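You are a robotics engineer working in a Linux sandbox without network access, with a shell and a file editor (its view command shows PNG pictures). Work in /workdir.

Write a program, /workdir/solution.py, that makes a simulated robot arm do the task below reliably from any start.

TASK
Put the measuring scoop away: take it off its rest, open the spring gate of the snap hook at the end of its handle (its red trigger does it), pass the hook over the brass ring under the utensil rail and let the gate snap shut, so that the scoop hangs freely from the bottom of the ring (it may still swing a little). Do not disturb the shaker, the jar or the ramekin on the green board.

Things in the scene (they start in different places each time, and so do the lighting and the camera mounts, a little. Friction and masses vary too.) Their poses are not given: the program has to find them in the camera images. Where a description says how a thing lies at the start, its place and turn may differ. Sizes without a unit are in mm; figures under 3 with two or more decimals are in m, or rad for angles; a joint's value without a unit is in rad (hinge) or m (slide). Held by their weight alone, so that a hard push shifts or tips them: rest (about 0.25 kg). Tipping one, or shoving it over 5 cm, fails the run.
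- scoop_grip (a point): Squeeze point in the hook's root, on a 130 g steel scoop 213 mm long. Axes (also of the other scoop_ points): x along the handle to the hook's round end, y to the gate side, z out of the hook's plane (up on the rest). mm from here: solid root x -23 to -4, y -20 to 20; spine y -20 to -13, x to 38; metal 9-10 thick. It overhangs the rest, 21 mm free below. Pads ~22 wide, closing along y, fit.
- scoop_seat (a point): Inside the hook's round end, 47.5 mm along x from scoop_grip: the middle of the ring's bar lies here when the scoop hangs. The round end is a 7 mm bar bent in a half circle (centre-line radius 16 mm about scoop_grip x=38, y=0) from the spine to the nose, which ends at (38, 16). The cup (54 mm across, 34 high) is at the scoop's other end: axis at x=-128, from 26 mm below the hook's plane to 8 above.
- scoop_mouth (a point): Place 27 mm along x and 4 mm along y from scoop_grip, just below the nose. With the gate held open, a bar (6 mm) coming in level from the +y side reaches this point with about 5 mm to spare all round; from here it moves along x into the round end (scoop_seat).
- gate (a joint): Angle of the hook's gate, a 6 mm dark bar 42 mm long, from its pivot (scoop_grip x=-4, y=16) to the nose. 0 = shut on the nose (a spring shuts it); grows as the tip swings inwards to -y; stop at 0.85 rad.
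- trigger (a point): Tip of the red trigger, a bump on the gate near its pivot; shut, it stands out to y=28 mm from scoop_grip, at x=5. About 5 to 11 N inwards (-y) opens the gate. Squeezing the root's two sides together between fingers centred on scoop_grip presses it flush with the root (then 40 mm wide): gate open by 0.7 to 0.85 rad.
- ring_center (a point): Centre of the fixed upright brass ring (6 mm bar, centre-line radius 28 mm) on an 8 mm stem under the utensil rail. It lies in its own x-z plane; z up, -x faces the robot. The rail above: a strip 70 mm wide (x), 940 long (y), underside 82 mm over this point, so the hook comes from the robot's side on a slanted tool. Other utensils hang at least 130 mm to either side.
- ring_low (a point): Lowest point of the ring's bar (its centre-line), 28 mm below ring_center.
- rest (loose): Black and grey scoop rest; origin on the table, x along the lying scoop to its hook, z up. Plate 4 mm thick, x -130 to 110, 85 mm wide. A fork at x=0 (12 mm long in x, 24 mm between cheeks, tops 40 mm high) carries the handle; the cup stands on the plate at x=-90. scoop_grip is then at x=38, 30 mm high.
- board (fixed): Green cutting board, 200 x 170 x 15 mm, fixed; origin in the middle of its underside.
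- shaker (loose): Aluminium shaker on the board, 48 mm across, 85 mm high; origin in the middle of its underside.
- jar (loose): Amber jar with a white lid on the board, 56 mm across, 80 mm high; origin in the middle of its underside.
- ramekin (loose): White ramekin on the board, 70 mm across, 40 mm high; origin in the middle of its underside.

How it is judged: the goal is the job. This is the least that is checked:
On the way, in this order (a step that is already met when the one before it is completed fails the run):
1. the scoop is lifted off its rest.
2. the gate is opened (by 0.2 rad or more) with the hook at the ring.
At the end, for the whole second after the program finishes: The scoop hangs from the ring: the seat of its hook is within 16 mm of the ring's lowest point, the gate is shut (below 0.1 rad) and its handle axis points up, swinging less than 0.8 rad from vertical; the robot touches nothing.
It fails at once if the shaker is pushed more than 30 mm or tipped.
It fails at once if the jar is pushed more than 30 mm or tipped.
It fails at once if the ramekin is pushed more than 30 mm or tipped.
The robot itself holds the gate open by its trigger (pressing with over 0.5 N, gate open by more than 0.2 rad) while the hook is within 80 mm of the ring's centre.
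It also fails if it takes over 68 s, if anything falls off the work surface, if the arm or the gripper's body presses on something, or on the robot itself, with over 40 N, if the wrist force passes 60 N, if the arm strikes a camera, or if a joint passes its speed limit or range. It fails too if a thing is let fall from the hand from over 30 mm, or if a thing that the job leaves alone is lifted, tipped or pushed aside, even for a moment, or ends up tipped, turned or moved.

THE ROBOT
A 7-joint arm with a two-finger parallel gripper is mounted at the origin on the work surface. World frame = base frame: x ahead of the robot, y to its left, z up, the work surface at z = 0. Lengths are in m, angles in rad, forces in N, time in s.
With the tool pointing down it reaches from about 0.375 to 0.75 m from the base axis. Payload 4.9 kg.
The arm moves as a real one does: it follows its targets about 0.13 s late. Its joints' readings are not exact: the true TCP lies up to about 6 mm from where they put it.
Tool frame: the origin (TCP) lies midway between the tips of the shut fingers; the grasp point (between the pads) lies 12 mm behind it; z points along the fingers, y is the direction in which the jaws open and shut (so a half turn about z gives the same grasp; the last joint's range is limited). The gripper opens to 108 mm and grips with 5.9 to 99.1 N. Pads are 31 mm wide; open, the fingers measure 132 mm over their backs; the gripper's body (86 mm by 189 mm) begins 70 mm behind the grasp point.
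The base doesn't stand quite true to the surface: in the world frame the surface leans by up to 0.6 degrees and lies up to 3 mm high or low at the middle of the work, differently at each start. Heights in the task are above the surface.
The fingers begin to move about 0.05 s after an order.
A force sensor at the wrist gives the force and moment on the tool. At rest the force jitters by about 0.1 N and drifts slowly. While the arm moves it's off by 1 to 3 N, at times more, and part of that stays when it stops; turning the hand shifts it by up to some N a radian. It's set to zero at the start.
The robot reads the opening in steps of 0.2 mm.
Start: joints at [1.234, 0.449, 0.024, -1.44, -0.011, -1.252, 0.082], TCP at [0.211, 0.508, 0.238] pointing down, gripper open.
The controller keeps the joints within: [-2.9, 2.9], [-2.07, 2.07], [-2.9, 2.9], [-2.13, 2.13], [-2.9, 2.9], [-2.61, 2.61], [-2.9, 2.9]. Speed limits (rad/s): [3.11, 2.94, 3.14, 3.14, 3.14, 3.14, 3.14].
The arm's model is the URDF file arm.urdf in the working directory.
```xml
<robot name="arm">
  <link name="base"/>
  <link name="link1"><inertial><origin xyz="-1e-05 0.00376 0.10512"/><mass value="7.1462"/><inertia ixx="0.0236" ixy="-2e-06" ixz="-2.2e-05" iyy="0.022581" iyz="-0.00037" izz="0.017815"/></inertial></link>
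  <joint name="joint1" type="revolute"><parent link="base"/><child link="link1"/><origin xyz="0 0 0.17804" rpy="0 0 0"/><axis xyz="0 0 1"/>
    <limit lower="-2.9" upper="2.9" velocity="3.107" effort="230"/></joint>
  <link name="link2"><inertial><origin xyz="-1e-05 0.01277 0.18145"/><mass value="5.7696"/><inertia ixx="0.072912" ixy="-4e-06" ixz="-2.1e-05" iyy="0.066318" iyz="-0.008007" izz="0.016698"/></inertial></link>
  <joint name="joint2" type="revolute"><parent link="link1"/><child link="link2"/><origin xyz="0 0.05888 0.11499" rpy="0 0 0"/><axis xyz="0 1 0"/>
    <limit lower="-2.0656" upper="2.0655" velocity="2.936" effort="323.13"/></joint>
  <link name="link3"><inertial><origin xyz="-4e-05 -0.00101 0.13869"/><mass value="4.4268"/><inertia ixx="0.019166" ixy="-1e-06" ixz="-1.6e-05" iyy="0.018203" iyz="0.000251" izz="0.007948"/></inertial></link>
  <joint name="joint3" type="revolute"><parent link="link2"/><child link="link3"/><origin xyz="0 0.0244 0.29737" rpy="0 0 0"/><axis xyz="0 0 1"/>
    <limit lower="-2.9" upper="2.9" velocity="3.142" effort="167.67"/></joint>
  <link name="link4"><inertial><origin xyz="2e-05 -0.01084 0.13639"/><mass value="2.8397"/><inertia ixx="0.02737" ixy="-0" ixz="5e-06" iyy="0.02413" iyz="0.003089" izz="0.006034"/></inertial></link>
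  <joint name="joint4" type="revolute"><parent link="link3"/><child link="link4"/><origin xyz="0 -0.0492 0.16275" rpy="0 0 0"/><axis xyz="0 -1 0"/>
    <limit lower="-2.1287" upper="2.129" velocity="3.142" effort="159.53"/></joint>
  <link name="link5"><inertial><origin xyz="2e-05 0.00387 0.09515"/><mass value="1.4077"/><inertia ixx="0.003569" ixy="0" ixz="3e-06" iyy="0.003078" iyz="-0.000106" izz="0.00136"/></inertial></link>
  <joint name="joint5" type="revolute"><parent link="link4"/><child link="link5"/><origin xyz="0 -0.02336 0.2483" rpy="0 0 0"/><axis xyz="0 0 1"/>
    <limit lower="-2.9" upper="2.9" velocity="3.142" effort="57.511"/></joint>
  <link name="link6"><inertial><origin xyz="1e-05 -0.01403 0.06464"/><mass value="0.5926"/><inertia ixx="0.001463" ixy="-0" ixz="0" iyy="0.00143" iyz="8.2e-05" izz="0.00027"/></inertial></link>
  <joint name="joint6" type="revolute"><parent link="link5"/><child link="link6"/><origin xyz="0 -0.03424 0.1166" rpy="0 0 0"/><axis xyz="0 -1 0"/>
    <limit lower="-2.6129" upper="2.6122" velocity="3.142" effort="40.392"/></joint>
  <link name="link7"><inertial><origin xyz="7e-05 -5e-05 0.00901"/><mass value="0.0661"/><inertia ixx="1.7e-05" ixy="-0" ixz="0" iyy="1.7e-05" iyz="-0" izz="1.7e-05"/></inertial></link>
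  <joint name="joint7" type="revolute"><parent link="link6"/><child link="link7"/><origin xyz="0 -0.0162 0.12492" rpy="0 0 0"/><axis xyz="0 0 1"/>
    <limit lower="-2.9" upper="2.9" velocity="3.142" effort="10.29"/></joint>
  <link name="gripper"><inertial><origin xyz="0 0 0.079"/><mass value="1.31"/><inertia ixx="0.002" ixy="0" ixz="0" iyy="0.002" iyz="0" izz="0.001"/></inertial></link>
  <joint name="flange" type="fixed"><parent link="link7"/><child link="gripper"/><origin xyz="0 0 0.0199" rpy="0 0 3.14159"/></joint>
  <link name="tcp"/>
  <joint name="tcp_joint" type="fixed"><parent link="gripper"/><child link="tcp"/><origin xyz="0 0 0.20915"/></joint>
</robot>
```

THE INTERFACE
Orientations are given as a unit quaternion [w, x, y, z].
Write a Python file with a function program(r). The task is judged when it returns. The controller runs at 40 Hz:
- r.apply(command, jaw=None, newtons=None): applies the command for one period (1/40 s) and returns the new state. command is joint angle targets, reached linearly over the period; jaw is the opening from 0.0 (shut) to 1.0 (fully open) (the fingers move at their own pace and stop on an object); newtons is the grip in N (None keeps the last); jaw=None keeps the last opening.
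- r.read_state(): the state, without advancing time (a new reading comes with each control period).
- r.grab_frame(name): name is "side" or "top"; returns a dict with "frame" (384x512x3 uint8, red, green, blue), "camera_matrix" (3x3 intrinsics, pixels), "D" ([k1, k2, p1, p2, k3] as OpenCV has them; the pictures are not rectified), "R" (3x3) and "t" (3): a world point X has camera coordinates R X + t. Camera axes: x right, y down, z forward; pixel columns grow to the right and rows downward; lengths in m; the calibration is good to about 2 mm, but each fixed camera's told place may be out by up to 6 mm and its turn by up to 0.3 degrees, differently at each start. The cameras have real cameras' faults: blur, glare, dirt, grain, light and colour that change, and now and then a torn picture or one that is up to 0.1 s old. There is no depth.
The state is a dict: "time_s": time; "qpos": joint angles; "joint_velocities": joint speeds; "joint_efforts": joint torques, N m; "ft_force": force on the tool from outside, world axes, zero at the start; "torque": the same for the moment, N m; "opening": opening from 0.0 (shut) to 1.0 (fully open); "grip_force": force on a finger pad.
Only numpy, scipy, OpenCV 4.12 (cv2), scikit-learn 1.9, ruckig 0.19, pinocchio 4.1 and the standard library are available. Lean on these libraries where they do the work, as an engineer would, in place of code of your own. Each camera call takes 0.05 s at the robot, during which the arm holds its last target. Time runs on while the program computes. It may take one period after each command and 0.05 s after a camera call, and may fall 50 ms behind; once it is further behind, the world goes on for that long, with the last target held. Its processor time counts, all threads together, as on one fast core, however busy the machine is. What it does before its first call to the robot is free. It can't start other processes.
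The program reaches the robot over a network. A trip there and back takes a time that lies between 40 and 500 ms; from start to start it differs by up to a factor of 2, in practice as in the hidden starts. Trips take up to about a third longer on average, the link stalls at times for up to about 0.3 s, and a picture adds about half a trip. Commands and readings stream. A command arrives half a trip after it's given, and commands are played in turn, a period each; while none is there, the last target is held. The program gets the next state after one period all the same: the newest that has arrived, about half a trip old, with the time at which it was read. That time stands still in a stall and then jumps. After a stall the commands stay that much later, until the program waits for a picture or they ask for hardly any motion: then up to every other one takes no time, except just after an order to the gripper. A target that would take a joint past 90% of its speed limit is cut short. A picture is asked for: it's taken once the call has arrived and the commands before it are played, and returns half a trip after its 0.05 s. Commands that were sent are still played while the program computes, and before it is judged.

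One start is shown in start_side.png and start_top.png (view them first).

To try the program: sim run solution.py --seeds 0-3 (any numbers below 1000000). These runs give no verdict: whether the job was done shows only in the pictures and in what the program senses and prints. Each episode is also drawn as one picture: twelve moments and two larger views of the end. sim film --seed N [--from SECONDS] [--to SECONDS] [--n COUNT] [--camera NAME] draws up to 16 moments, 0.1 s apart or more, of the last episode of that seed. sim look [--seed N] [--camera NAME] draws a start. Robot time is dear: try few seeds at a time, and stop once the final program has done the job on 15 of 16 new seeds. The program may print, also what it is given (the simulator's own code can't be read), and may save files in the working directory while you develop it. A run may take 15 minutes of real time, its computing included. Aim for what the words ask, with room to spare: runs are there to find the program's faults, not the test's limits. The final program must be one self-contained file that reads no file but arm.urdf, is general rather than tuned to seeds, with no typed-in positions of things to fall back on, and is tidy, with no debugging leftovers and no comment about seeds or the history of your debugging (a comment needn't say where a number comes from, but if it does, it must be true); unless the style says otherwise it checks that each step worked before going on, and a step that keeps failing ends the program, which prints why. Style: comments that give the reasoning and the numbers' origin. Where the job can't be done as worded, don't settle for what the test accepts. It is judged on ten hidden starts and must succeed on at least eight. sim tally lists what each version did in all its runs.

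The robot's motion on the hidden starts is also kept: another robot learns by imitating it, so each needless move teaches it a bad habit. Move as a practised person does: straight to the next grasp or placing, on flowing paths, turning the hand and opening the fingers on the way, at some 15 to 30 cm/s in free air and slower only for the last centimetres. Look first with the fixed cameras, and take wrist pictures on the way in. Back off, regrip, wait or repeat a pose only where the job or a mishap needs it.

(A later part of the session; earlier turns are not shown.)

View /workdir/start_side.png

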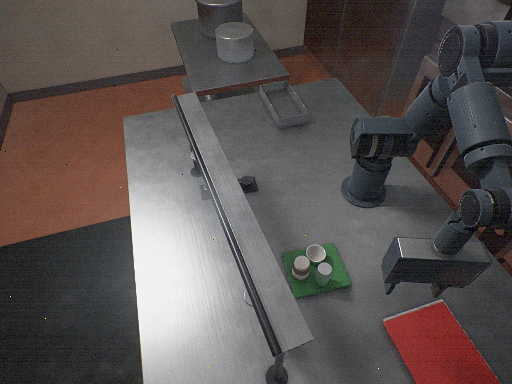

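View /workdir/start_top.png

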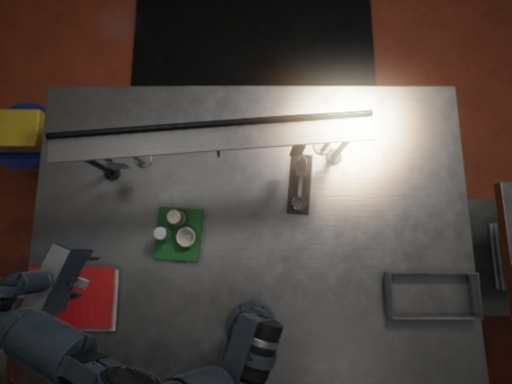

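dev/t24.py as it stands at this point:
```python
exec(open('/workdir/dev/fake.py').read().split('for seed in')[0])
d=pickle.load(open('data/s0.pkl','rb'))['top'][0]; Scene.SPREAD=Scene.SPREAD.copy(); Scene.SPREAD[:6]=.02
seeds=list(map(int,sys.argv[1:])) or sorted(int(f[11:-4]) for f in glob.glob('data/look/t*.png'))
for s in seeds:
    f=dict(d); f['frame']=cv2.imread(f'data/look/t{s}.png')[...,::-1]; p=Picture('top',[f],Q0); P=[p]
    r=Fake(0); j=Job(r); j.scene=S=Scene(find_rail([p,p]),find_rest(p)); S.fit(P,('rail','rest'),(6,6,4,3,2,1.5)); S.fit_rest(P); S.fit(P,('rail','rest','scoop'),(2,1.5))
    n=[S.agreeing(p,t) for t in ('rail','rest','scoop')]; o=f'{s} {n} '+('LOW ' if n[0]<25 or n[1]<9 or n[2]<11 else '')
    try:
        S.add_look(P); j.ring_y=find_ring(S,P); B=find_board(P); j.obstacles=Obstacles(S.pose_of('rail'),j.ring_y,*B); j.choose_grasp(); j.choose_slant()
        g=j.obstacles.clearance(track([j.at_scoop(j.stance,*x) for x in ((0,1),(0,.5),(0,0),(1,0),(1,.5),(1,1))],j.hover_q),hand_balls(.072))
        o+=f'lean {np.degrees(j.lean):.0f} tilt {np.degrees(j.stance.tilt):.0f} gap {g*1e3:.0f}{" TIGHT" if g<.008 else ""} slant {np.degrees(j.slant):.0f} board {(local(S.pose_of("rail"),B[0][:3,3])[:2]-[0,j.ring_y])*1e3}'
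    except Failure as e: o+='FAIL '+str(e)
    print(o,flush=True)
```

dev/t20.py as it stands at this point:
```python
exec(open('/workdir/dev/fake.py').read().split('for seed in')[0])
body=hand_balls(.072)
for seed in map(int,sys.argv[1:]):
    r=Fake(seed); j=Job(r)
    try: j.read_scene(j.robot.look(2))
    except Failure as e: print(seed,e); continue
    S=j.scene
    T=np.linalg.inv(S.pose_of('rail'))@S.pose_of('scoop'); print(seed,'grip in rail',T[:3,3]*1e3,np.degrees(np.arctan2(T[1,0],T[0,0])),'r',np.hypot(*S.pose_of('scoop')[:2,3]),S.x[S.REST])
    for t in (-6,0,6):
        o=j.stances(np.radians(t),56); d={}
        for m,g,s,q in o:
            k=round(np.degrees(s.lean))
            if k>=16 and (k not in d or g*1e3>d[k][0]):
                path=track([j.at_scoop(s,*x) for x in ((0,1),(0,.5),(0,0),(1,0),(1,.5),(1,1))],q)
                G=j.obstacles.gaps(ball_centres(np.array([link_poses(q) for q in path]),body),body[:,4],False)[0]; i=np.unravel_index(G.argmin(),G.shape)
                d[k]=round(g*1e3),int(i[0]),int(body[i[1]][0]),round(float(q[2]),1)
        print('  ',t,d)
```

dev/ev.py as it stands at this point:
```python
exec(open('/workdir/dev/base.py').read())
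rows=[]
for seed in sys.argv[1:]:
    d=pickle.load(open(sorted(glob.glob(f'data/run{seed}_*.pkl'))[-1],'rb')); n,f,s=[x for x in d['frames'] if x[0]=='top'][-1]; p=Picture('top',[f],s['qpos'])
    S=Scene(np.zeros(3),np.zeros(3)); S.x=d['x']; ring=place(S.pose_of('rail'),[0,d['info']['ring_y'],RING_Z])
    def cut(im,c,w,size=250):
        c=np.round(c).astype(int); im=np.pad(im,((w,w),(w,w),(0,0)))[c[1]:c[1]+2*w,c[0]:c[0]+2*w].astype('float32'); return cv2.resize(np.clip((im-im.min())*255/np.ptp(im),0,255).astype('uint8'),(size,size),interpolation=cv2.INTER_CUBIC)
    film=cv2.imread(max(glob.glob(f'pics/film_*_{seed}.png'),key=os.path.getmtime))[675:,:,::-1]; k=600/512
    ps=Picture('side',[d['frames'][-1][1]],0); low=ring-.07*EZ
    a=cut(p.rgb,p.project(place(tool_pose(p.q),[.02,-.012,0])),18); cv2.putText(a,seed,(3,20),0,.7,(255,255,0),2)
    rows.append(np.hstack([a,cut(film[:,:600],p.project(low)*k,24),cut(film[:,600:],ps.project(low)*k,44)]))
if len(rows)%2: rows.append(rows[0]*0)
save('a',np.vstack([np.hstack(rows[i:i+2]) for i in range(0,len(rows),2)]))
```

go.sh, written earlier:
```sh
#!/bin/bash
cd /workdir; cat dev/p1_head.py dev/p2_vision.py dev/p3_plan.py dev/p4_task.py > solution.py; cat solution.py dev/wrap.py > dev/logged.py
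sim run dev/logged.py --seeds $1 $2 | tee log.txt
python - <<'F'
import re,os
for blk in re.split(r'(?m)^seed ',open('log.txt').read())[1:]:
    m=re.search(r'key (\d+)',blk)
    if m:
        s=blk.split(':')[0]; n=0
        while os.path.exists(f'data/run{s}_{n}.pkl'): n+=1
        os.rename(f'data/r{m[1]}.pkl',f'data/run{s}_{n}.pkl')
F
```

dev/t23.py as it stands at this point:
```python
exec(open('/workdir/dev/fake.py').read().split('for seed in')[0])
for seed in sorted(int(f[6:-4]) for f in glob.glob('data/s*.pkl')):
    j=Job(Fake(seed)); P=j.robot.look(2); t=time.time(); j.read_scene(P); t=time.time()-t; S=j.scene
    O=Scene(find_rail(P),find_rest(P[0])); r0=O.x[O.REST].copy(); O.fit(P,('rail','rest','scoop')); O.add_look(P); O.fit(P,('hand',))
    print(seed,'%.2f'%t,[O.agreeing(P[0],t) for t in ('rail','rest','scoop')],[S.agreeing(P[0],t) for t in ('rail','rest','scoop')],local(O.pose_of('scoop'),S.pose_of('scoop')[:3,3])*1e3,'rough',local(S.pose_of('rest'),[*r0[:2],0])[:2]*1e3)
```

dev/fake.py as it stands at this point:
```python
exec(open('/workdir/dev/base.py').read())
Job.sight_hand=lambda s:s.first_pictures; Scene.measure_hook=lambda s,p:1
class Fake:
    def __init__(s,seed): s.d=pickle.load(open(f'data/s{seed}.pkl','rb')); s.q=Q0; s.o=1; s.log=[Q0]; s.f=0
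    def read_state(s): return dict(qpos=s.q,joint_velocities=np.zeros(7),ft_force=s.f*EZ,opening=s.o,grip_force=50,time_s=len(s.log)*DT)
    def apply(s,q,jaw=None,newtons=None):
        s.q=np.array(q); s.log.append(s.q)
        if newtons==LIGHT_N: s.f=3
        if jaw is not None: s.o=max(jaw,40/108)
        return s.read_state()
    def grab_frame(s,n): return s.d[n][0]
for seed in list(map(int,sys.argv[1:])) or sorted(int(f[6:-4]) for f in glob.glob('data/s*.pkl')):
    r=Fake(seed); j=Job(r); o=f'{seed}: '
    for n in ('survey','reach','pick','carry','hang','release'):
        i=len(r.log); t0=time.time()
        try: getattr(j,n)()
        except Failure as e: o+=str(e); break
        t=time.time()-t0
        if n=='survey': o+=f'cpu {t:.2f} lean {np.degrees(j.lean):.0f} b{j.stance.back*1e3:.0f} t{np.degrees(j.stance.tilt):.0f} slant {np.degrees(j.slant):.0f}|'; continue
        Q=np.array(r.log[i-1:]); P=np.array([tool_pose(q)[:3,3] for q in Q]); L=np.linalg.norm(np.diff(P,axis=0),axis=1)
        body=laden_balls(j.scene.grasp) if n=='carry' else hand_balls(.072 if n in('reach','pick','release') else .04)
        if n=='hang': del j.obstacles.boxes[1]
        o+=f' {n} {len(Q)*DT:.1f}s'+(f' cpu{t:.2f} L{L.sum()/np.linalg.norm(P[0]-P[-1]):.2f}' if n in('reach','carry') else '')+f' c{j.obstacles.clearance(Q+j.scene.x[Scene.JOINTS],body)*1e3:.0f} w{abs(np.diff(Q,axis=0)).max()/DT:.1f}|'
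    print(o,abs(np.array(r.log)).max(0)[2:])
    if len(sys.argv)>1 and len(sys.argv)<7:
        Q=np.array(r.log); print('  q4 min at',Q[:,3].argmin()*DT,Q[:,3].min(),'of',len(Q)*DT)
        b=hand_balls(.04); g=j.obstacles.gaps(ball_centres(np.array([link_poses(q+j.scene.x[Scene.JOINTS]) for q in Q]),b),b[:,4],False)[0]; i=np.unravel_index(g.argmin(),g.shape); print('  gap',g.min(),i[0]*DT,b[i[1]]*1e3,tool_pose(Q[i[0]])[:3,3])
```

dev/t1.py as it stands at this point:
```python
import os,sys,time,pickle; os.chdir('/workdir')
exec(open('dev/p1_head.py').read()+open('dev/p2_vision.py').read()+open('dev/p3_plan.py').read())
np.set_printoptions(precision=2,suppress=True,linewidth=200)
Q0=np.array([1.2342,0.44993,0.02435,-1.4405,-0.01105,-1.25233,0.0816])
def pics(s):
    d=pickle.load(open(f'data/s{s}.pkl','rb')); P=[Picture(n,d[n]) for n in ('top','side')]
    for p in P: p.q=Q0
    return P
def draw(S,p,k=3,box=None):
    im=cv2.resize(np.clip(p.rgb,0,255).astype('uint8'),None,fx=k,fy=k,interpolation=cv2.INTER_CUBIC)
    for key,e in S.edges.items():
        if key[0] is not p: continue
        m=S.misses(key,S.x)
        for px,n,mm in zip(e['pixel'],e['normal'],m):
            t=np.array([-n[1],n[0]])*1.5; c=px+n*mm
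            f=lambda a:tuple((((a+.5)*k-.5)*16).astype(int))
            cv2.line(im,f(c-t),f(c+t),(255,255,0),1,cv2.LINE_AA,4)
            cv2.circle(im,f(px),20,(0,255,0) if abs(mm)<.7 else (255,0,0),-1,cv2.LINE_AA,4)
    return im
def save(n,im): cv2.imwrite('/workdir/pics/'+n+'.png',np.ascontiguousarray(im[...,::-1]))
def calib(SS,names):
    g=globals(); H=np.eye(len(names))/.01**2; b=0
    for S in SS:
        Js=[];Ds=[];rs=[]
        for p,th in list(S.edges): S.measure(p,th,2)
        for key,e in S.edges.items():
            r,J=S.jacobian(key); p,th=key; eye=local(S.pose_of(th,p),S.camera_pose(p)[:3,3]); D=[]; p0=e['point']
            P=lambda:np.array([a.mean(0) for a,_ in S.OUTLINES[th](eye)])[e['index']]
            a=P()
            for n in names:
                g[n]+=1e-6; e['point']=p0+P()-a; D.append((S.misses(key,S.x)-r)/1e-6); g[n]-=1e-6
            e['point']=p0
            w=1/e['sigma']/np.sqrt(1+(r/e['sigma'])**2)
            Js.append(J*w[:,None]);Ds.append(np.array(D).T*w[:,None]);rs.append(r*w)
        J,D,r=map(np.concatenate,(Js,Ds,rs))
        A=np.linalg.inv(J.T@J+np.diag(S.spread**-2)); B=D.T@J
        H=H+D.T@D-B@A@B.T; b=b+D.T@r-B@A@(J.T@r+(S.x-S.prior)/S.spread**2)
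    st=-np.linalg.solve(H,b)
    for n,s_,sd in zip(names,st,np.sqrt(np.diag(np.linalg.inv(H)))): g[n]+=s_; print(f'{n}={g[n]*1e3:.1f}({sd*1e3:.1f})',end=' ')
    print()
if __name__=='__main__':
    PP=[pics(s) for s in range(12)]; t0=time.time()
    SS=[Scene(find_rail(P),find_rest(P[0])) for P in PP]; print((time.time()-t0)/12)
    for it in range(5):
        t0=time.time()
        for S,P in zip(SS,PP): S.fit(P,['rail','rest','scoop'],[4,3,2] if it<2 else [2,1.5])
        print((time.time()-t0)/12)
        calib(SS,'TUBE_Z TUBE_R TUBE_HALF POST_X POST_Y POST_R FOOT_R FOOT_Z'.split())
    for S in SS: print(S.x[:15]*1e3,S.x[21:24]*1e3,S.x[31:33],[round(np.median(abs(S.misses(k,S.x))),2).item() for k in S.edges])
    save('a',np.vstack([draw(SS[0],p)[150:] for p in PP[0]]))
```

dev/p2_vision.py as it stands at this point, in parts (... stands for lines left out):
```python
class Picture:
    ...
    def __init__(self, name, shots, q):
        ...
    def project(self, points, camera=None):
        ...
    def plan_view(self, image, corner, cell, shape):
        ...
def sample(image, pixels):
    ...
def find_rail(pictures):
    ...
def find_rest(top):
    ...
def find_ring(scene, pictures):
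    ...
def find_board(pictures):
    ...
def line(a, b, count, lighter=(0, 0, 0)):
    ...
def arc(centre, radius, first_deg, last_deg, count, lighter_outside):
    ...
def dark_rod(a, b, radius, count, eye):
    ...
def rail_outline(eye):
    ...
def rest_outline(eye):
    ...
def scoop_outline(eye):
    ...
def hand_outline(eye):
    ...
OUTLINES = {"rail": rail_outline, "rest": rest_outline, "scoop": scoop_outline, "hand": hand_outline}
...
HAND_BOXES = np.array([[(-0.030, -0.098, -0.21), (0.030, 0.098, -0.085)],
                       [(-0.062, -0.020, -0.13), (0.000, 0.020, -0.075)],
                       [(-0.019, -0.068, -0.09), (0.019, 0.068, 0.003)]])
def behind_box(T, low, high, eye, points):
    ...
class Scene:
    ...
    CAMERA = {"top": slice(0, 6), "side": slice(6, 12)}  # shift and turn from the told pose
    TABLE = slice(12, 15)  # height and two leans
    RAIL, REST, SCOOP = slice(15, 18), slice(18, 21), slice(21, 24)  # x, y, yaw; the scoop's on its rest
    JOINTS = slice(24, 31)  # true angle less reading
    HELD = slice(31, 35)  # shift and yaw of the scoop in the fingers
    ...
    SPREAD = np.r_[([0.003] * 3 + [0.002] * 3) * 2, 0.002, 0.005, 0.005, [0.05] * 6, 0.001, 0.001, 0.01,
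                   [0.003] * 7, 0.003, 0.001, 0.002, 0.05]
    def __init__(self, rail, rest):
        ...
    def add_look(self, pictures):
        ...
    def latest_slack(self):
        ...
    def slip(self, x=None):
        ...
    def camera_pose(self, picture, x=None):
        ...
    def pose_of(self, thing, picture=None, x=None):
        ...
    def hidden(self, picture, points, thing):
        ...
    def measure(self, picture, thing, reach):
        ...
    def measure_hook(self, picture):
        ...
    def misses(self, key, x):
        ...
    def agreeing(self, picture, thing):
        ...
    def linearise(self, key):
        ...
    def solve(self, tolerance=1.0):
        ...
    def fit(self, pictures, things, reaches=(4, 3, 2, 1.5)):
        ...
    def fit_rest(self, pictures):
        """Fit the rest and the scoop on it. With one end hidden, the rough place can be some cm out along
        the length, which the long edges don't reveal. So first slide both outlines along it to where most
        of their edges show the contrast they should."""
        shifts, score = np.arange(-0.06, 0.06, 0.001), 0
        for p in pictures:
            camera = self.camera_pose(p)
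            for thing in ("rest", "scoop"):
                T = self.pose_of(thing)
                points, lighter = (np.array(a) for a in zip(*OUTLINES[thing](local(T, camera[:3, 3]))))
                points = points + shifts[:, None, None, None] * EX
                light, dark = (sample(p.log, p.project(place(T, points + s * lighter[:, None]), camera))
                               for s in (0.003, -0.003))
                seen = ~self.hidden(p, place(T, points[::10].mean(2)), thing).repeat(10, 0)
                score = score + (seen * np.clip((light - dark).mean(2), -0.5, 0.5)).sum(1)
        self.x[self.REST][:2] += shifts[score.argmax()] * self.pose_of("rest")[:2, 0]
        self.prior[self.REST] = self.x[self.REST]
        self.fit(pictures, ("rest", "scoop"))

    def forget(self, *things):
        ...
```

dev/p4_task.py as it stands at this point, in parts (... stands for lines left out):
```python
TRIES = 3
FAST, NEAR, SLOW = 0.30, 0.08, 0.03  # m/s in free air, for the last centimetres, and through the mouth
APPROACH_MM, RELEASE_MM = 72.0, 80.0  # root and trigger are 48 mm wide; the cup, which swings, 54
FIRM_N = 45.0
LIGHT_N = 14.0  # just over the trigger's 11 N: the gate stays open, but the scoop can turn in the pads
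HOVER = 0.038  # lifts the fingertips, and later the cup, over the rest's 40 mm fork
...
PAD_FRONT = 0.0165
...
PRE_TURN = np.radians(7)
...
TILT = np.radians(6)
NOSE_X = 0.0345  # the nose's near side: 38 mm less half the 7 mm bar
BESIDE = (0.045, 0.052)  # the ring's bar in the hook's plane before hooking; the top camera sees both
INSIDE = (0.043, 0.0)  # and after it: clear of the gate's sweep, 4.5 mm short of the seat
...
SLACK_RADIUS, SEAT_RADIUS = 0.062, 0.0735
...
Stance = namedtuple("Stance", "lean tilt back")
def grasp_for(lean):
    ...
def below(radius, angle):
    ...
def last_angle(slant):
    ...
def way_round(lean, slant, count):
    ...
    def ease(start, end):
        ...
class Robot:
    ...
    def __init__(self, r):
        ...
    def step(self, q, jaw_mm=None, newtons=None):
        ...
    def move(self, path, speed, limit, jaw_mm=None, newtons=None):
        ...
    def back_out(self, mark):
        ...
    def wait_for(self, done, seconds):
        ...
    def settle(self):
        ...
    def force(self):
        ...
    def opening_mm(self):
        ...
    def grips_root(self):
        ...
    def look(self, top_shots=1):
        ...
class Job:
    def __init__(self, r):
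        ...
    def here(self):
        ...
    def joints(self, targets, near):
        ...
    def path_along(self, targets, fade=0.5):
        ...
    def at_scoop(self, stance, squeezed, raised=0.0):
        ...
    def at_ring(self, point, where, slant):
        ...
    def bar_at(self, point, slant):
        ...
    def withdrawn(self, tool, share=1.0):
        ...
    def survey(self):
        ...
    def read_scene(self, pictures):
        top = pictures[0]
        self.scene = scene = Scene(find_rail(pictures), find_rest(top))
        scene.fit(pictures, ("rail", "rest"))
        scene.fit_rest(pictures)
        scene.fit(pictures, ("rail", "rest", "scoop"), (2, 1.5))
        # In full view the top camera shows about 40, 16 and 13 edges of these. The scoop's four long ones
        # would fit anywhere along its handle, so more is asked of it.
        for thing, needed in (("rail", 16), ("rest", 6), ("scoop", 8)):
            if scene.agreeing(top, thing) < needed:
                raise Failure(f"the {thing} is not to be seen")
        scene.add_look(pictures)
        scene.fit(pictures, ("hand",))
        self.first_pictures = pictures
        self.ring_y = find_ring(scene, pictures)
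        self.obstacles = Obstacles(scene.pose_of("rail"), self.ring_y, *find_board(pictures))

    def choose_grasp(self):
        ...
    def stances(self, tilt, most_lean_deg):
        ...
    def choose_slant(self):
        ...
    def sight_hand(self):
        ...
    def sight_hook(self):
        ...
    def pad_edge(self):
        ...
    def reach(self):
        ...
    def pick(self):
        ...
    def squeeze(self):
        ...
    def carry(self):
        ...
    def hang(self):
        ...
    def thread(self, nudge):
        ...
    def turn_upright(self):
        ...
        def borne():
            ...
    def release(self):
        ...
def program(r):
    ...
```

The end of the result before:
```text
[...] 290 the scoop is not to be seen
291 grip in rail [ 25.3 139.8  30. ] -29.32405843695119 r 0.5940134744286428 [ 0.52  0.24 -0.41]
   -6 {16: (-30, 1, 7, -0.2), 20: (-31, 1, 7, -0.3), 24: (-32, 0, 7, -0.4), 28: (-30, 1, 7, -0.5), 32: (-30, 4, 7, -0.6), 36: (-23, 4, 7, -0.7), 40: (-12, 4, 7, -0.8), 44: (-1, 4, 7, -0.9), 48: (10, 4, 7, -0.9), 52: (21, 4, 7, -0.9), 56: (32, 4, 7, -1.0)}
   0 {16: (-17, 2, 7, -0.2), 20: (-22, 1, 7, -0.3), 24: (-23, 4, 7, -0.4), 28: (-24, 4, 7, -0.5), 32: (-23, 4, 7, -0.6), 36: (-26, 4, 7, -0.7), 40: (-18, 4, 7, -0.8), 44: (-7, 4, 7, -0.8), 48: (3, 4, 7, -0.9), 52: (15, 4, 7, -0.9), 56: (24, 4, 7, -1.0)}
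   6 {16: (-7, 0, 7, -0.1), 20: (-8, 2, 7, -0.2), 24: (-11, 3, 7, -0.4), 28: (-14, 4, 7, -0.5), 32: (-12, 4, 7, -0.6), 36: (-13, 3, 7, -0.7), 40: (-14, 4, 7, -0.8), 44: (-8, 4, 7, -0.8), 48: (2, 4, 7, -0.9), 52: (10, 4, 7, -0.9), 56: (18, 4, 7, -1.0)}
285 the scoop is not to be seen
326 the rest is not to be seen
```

```bash
cd /workdir && cat > dev/t26.py <<'F'
exec(open('/workdir/dev/fake.py').read().split('for seed in')[0])
rows=[]
for seed in map(int,sys.argv[1:]):
    j=Job(Fake(seed)); P=j.robot.look(2)
    try: j.read_scene(P)
    except Failure as e: print(e)
    S=j.scene; print(seed,find_rest(P[0]),S.x[S.REST],[[(S.agreeing(p,t),len(S.edges.get((p,t),[[]])[0])) for t in ('rail','rest','scoop')] for p in P]); o=[]
    for p in P:
        cam=S.camera_pose(p); c=np.round(p.project(S.pose_of('rest')[:3,3],cam)).astype(int); w=50;k=5
        im=p.rgb[c[1]-w:c[1]+w,c[0]-w:c[0]+w]; im=cv2.resize(np.clip((im-im.min())*255/np.ptp(im),0,255).astype('uint8'),None,fx=k,fy=k,interpolation=cv2.INTER_CUBIC)
        for t,col in (('rest',(0,255,0)),('scoop',(0,255,255))):
            T=S.pose_of(t); pts=np.concatenate([a for a,_ in OUTLINES[t](local(T,cam[:3,3]))])
            for u in p.project(place(T,pts),cam): cv2.circle(im,tuple(np.round((u-c+w+.5)*k).astype(int)),1,col,-1)
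        o.append(im)
    rows.append(np.vstack(o))
save('a',np.hstack(rows))
F
python dev/t26.py 290 285 326
```

View /workdir/pics/a.png

```text
the scoop is not to be seen
290 [0.45 0.13 0.11] [0.49 0.14 0.11] [[(39, 39), (10, 10), (7, 8)], [(49, 51), (6, 7), (0, 1)]]
the scoop is not to be seen
285 [ 0.38 -0.23  0.05] [ 0.37 -0.24  0.05] [[(35, 35), (6, 6), (2, 4)], [(37, 37), (5, 5), (1, 3)]]
the rest is not to be seen
326 [ 0.42 -0.24 -0.31] [ 0.46 -0.26 -0.33] [[(35, 35), (5, 6), (4, 7)], [(36, 37), (2, 2), (1, 1)]]
```

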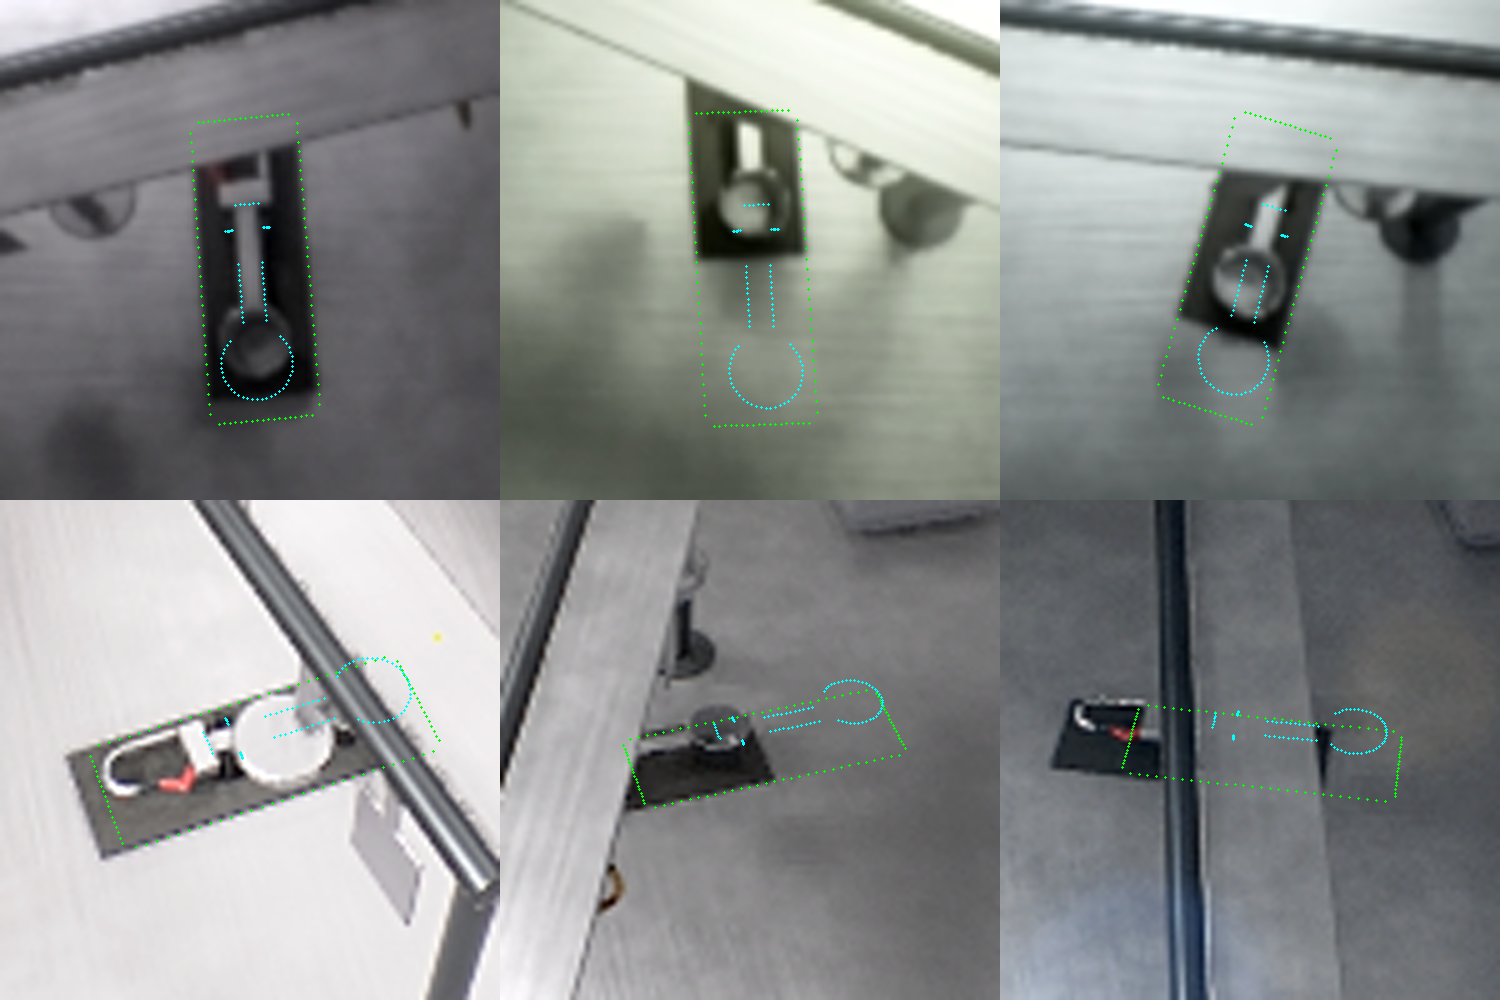

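```bash
cd /workdir && python - <<'F'
def edit(fn,pairs):
    s=open(fn).read()
    for a,b in pairs:
        assert s.count(a)==1,(a,s.count(a)); s=s.replace(a,b)
    open(fn,'w').write(s)
edit('dev/p2_vision.py',[('''        """Fit the rest and the scoop on it. With one end hidden, the rough place can be some cm out along
        the length, which the long edges don't reveal. So first slide both outlines along it to where most
        of their edges show the contrast they should."""
        shifts, score = np.arange(-0.06, 0.06, 0.001), 0
''','''        """Fit the rest and the scoop on it. With its hook end hidden by the rail, the rough place falls short
        by up to half the length, which the long edges don't reveal. So first slide both outlines lengthwise
        to where the edges that run across show the contrast they should."""
        shifts, score = np.arange(-20, 60) * 0.002, 0
'''),('''                seen = ~self.hidden(p, place(T, points[::10].mean(2)), thing).repeat(10, 0)
                score = score + (seen * np.clip((light - dark).mean(2), -0.5, 0.5)).sum(1)
''','''                seen = ~self.hidden(p, place(T, points[::5].mean(2)), thing).repeat(5, 0)
                score = score + (seen * np.clip((light - dark).mean(2), -0.5, 0.5)) @ lighter[:, 0] ** 2
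''')])
F
sed -i 's/j.read_scene(P); t=/\n    try: j.read_scene(P)\n    except Failure as e: print(e)\n    t=/' dev/t23.py; python dev/t23.py; python dev/t24.py > survey.txt;  grep -E 'LOW|FAIL|TIGHT|tilt -?6' survey.txt; python dev/t20.py 290 285 326;  python dev/t26.py 290 285 326
```

View /workdir/pics/a.png

```text
0 0.47 [42, 16, 13] [42, 16, 13] [-0.03 -0.01 -0.  ] rough [ 6.37 -0.47]
1 0.46 [41, 16, 13] [41, 16, 13] [ 0.01 -0.01 -0.01] rough [-1.27  9.81]
2 0.48 [39, 16, 13] [39, 16, 13] [ 0.   -0.01  0.  ] rough [3.85 1.96]
3 0.46 [38, 16, 13] [38, 16, 13] [-0.02 -0.01 -0.01] rough [ 0.13 -0.31]
4 0.46 [42, 16, 13] [42, 16, 13] [-0.02 -0.01 -0.04] rough [-0.12 -1.83]
5 0.45 [43, 16, 13] [43, 16, 13] [ 0.   -0.03 -0.01] rough [ 1.62 -1.21]
6 0.45 [36, 16, 13] [36, 16, 13] [-0.05 -0.   -0.01] rough [-0.49  0.21]
7 0.45 [38, 16, 13] [38, 16, 13] [0.01 0.03 0.  ] rough [-3.33 -3.01]
8 0.47 [44, 16, 13] [44, 16, 13] [-0.01 -0.03 -0.01] rough [ 1.44 -2.61]
9 0.45 [41, 16, 13] [41, 16, 13] [-0.   -0.01 -0.  ] rough [4.28 2.24]
10 0.46 [42, 16, 13] [42, 16, 13] [-0.01  0.02 -0.02] rough [ 3.67 -2.98]
11 0.46 [40, 16, 13] [40, 16, 13] [ 0.02  0.01 -0.01] rough [-10.03  -1.17]
14 0.46 [37, 16, 13] [37, 16, 13] [ 0.02 -0.01 -0.01] rough [-6.65  3.7 ]
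18 0.47 [40, 16, 13] [40, 16, 13] [-0.07 -0.02  0.13] rough [2.17 3.05]
21 0.46 [42, 16, 13] [42, 16, 13] [-0.01  0.02  0.  ] rough [7.91 3.97]
24 0.46 [41, 16, 13] [41, 16, 13] [ 0.   -0.04 -0.04] rough [-11.11   4.89]
27 0.45 [38, 16, 13] [38, 16, 13] [-0.    0.04  0.01] rough [ 7.05 -3.83]
34 0.46 [38, 13, 13] [38, 13, 13] [ 0.01 -0.   -0.01] rough [-0.8  -5.08]
36 0.46 [36, 16, 13] [36, 16, 13] [-0.    0.   -0.01] rough [-1.42 -3.54]
37 0.46 [39, 16, 13] [39, 16, 13] [-0.01 -0.03 -0.01] rough [ 3.08 -2.4 ]
41 0.45 [42, 16, 13] [42, 16, 13] [-0.   -0.01  0.01] rough [-1.52  6.74]
47 0.46 [35, 16, 13] [35, 16, 13] [-0.    0.01 -0.  ] rough [5.33 2.64]
48 0.44 [45, 16, 12] [45, 16, 12] [ 0.   -0.06 -0.03] rough [ 6.41 -2.34]
50 0.44 [33, 16, 13] [33, 16, 13] [ 0.01 -0.01  0.  ] rough [-5.83 -4.99]
51 0.44 [35, 16, 13] [35, 16, 13] [-0.    0.    0.01] rough [5.94 6.85]
59 0.43 [42, 16, 13] [42, 16, 13] [ 0.22 -0.13  0.09] rough [ 2.66 -6.4 ]
60 0.42 [36, 15, 13] [36, 15, 13] [-0.01 -0.01 -0.  ] rough [ 7.46 -1.32]
62 0.43 [42, 16, 13] [42, 16, 13] [0.   0.02 0.  ] rough [-0.64 -6.85]
66 0.45 [39, 16, 13] [39, 16, 13] [0.02 0.01 0.01] rough [-3.67  1.53]
67 0.43 [38, 8, 10] [38, 11, 13] [2.01 0.19 0.29] rough [-22.11   4.16]
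102 0.43 [40, 16, 13] [40, 16, 13] [ 0.   -0.01 -0.01] rough [-2.16  9.49]
107 0.43 [39, 10, 6] [39, 11, 12] [19.34 -0.41  0.98] rough [-26.97  -5.09]
210 0.43 [38, 10, 13] [38, 10, 13] [0.02 0.03 0.02] rough [-15.31  -9.99]
236 0.43 [38, 16, 13] [38, 16, 13] [-0.    0.02 -0.01] rough [-0.39 -2.  ]
247 0.44 [39, 16, 13] [39, 16, 13] [0.01 0.   0.01] rough [-2.44  1.39]
the scoop is not to be seen
285 0.37 [34, 6, 2] [35, 6, 7] [125.81  -0.67  -0.08] rough [-113.27    0.88]
290 0.43 [39, 8, 2] [38, 10, 13] [69.17  0.4  -0.02] rough [-52.95  -2.23]
291 0.43 [38, 10, 13] [38, 10, 13] [0.01 0.02 0.01] rough [-5.44 -4.61]
326 0.43 [35, 6, 4] [35, 7, 8] [113.87   0.32   0.23] rough [-101.84    0.74]
22 [40, 16, 13] lean 40 tilt 0 gap 6 TIGHT slant 30 board [-197.5  -279.49]
27 [38, 16, 13] lean 24 tilt 0 gap 4 TIGHT slant 32 board [-178.61 -172.55]
34 [38, 13, 13] lean 40 tilt 0 gap 0 TIGHT slant 36 board [-187.7    87.83]
50 [33, 16, 13] lean 24 tilt 0 gap 3 TIGHT slant 32 board [-215.69 -151.45]
70 [43, 16, 9] LOW lean 0 tilt 0 gap 120 slant 44 board [-207.75  364.64]
210 [38, 10, 13] FAIL the hand cannot get at the scoop: it lies too close to the rail
236 [19, 16, 13] LOW lean 0 tilt 0 gap 264 slant 44 board [-197.45  114.67]
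238 [37, 9, 12] lean 20 tilt 0 gap 6 TIGHT slant 24 board [-189.17  150.76]
247 [14, 16, 13] LOW lean 0 tilt 0 gap 287 slant 44 board [-442.63  135.44]
285 [35, 6, 7] LOW FAIL the ring does not stand out under the rail
290 [39, 10, 13] FAIL the hand cannot get at the scoop: it lies too close to the rail
291 [37, 10, 13] FAIL the hand cannot get at the scoop: it lies too close to the rail
318 [39, 14, 8] LOW lean 0 tilt 0 gap 104 slant 34 board [ -75.04 -288.26]
326 [34, 7, 8] LOW FAIL the hand cannot get at the scoop: it lies too close to the rail
340 [41, 16, 10] LOW lean 0 tilt 0 gap 93 slant 36 board [-179.6  -263.66]
356 [36, 5, 6] LOW FAIL the hand cannot get at the scoop: it lies too close to the rail
357 [39, 12, 11] lean 40 tilt 0 gap -2 TIGHT slant 44 board [-179.19 -205.94]
290 grip in rail [ 35.13 166.11  30.  ] -8.680606574472662 r 0.5635230345292186 [0.51 0.14 0.11]
   -6 {16: (-27, 0, 7, 0.3), 20: (-27, 0, 7, -0.2), 24: (-27, 4, 7, -0.3), 28: (-23, 4, 5, -0.6), 32: (-19, 3, 5, -0.9), 36: (2, 4, 7, -0.9), 40: (-5, 5, 7, -0.9)}
   0 {16: (-34, 3, 7, 0.3), 20: (-33, 3, 7, -0.3), 24: (-30, 3, 7, -0.3), 28: (-24, 4, 7, -0.3), 32: (-14, 4, 7, -0.6), 36: (-3, 4, 7, -0.9), 40: (-9, 5, 7, -0.9)}
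   6 {16: (-25, 0, 7, 0.3), 20: (-24, 0, 7, 0.1), 24: (-24, 0, 7, 0.0), 28: (-25, 4, 7, 0.0), 32: (-15, 4, 7, -0.6), 36: (-8, 4, 7, -0.9)}
285 the scoop is not to be seen
326 grip in rail [  80.53 -327.47   30.  ] -11.082775501774906 r 0.6268708038828177 [ 0.52 -0.28 -0.33]
   -6 {16: (-56, 5, 5, 0.3), 20: (-38, 4, 5, 0.3), 24: (-33, 5, 5, 0.3), 28: (-29, 2, 7, 0.0), 32: (-27, 2, 7, 0.1), 36: (-24, 4, 7, -0.3), 40: (-18, 3, 7, -0.9), 44: (-14, 1, 7, -0.9), 48: (-17, 5, 7, -0.6), 52: (-15, 5, 7, -0.9)}
   0 {16: (-49, 5, 5, 0.6), 20: (-31, 4, 5, 0.6), 24: (-27, 3, 7, 0.6), 28: (-29, 3, 7, 0.3), 32: (-33, 5, 7, 0.3), 36: (-28, 4, 7, -0.6), 40: (-25, 3, 7, -0.9), 44: (-15, 4, 7, -0.9), 48: (-22, 5, 7, -0.6), 52: (-14, 5, 7, -0.9)}
   6 {16: (-45, 1, 5, 0.9), 20: (-29, 2, 7, 0.9), 24: (-31, 0, 7, 0.9), 28: (-33, 0, 7, 0.6), 32: (-31, 0, 7, 0.5), 36: (-23, 2, 7, -0.6), 40: (-21, 5, 7, -0.0), 44: (-14, 4, 7, -0.3), 48: (-10, 4, 7, -0.9), 52: (-13, 0, 7, -0.6), 56: (-9, 5, 7, -0.9)}
290 [0.45 0.13 0.11] [0.51 0.14 0.11] [[(38, 38), (10, 10), (13, 13)], [(49, 51), (10, 10), (3, 3)]]
the scoop is not to be seen
285 [ 0.38 -0.23  0.05] [ 0.49 -0.23  0.05] [[(35, 35), (6, 6), (7, 7)], [(37, 37), (5, 5), (5, 5)]]
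326 [ 0.42 -0.24 -0.31] [ 0.52 -0.28 -0.33] [[(35, 35), (7, 7), (8, 9)], [(36, 37), (6, 6), (1, 1)]]
```

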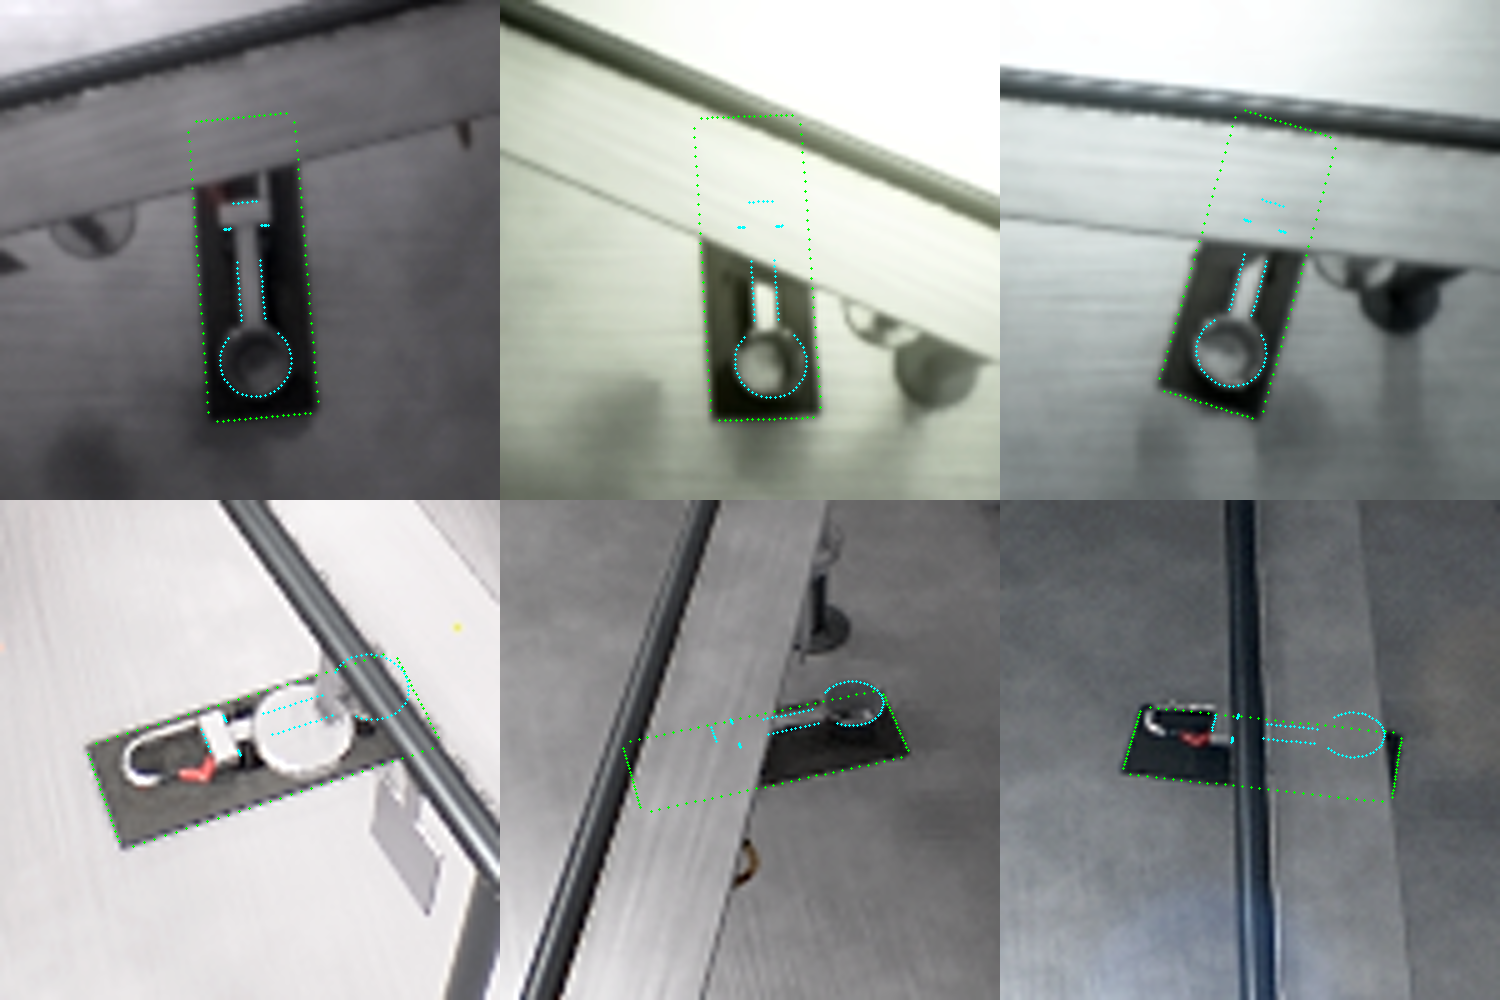

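```bash
cd /workdir && sed -i 's/("scoop", 8))/("scoop", 6))/; s/# would fit anywhere along its handle, so more is asked of it./# would fit anywhere along its handle, so they alone must not be enough./' dev/p4_task.py && dev/go.sh 107 && dev/go.sh 210 && cat solution.py > dev/inj.py && cat >> dev/inj.py <<'F'
_s=Job.survey
def _survey(self):
    _s(self); S=self.scene; S.forget('rest','scoop'); S.x[S.REST][:2]-=.02*S.pose_of('rest')[:2,0]; S.prior[S.REST]=S.x[S.REST]
Job.survey=_survey
_q=Job.squeeze
def _sq(self):
    w=_q(self); print('squeeze:',w); return w
Job.squeeze=_sq
F
sim run dev/inj.py --seeds 5; python dev/ev.py 107 210
```

View /workdir/pics/a.png

```text
seed 107: ran (18.5 s, 1.24 s of it while the program computed)
  peaks (forces smoothed over 0.04 s; joint_speed as a share of its limit): {'wrist_N': 3.45, 'joint_speed': 0.48}
  printed:
    The scoop hangs on the ring.
    key 500618 survey@0.0 reach@1.6 pick@5.3 sight_hand@5.3 squeeze@7.2 carry@8.0 sight_hand@10.6 thread@11.3 turn_upright@13.5 release@15.7 end 17.1
    {'lean': 0.698, 'slant': 0.454, 'ring_y': -0.078}
    Stance(lean=np.float64(0.6981317007977318), tilt=0.0, back=np.float64(0.03188578598473664))
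    held [-1.6  0.1 -0.4 13.3] ['held'] hand edges [14, 18, 10, 15, 18, 22]
    reach: dF 5.2 jaw 71.9; sight_hand: dF 2.9 jaw 71.9; squeeze: dF 1.5 jaw 39.7; carry: dF 4.1 jaw 39.7; sight_hand: dF 0.9 jaw 39.7; thread: dF 1.4 jaw 39.7; turn_upright: dF 4.9 jaw 40.2; release: dF 3.9 jaw 79.9; 
seed 107 drawn, picture: /workdir/pics/film_69_107.png
1 run
seed 210: ran (16.95 s, 1.26 s of it while the program computed)
  peaks (forces smoothed over 0.04 s; joint_speed as a share of its limit): {'wrist_N': 2.78, 'joint_speed': 0.47}
  printed:
    The scoop hangs on the ring.
    key 503484 survey@0.0 reach@1.6 pick@5.0 sight_hand@5.0 squeeze@6.4 carry@7.2 sight_hand@9.3 thread@10.1 turn_upright@12.3 release@14.1 end 15.5
    {'lean': 0.349, 'slant': 0.489, 'ring_y': 0.012}
    Stance(lean=np.float64(0.3490658503988659), tilt=np.float64(-0.10471975511965978), back=0.0)
    held [-1.5  0.  -0.1  2.2] ['held'] hand edges [11, 24, 0, 10, 17, 19]
    reach: dF 3.6 jaw 71.9; sight_hand: dF 1.2 jaw 71.9; squeeze: dF 1.8 jaw 40.2; carry: dF 6.3 jaw 40.0; sight_hand: dF 1.0 jaw 40.0; thread: dF 1.8 jaw 40.0; turn_upright: dF 2.7 jaw 40.2; release: dF 3.9 jaw 79.9; 
seed 210 drawn, picture: /workdir/pics/film_70_210.png
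1 run
seed 5: ran (23.27 s, 0.77 s of it while the program computed)
  peaks (forces smoothed over 0.04 s; joint_speed as a share of its limit): {'wrist_N': 3.9, 'joint_speed': 0.35}
  printed:
    squeeze: the pads miss the trigger
    squeeze: None
    The scoop hangs on the ring.
seed 5 drawn, picture: /workdir/pics/film_71_5.png
1 run
```

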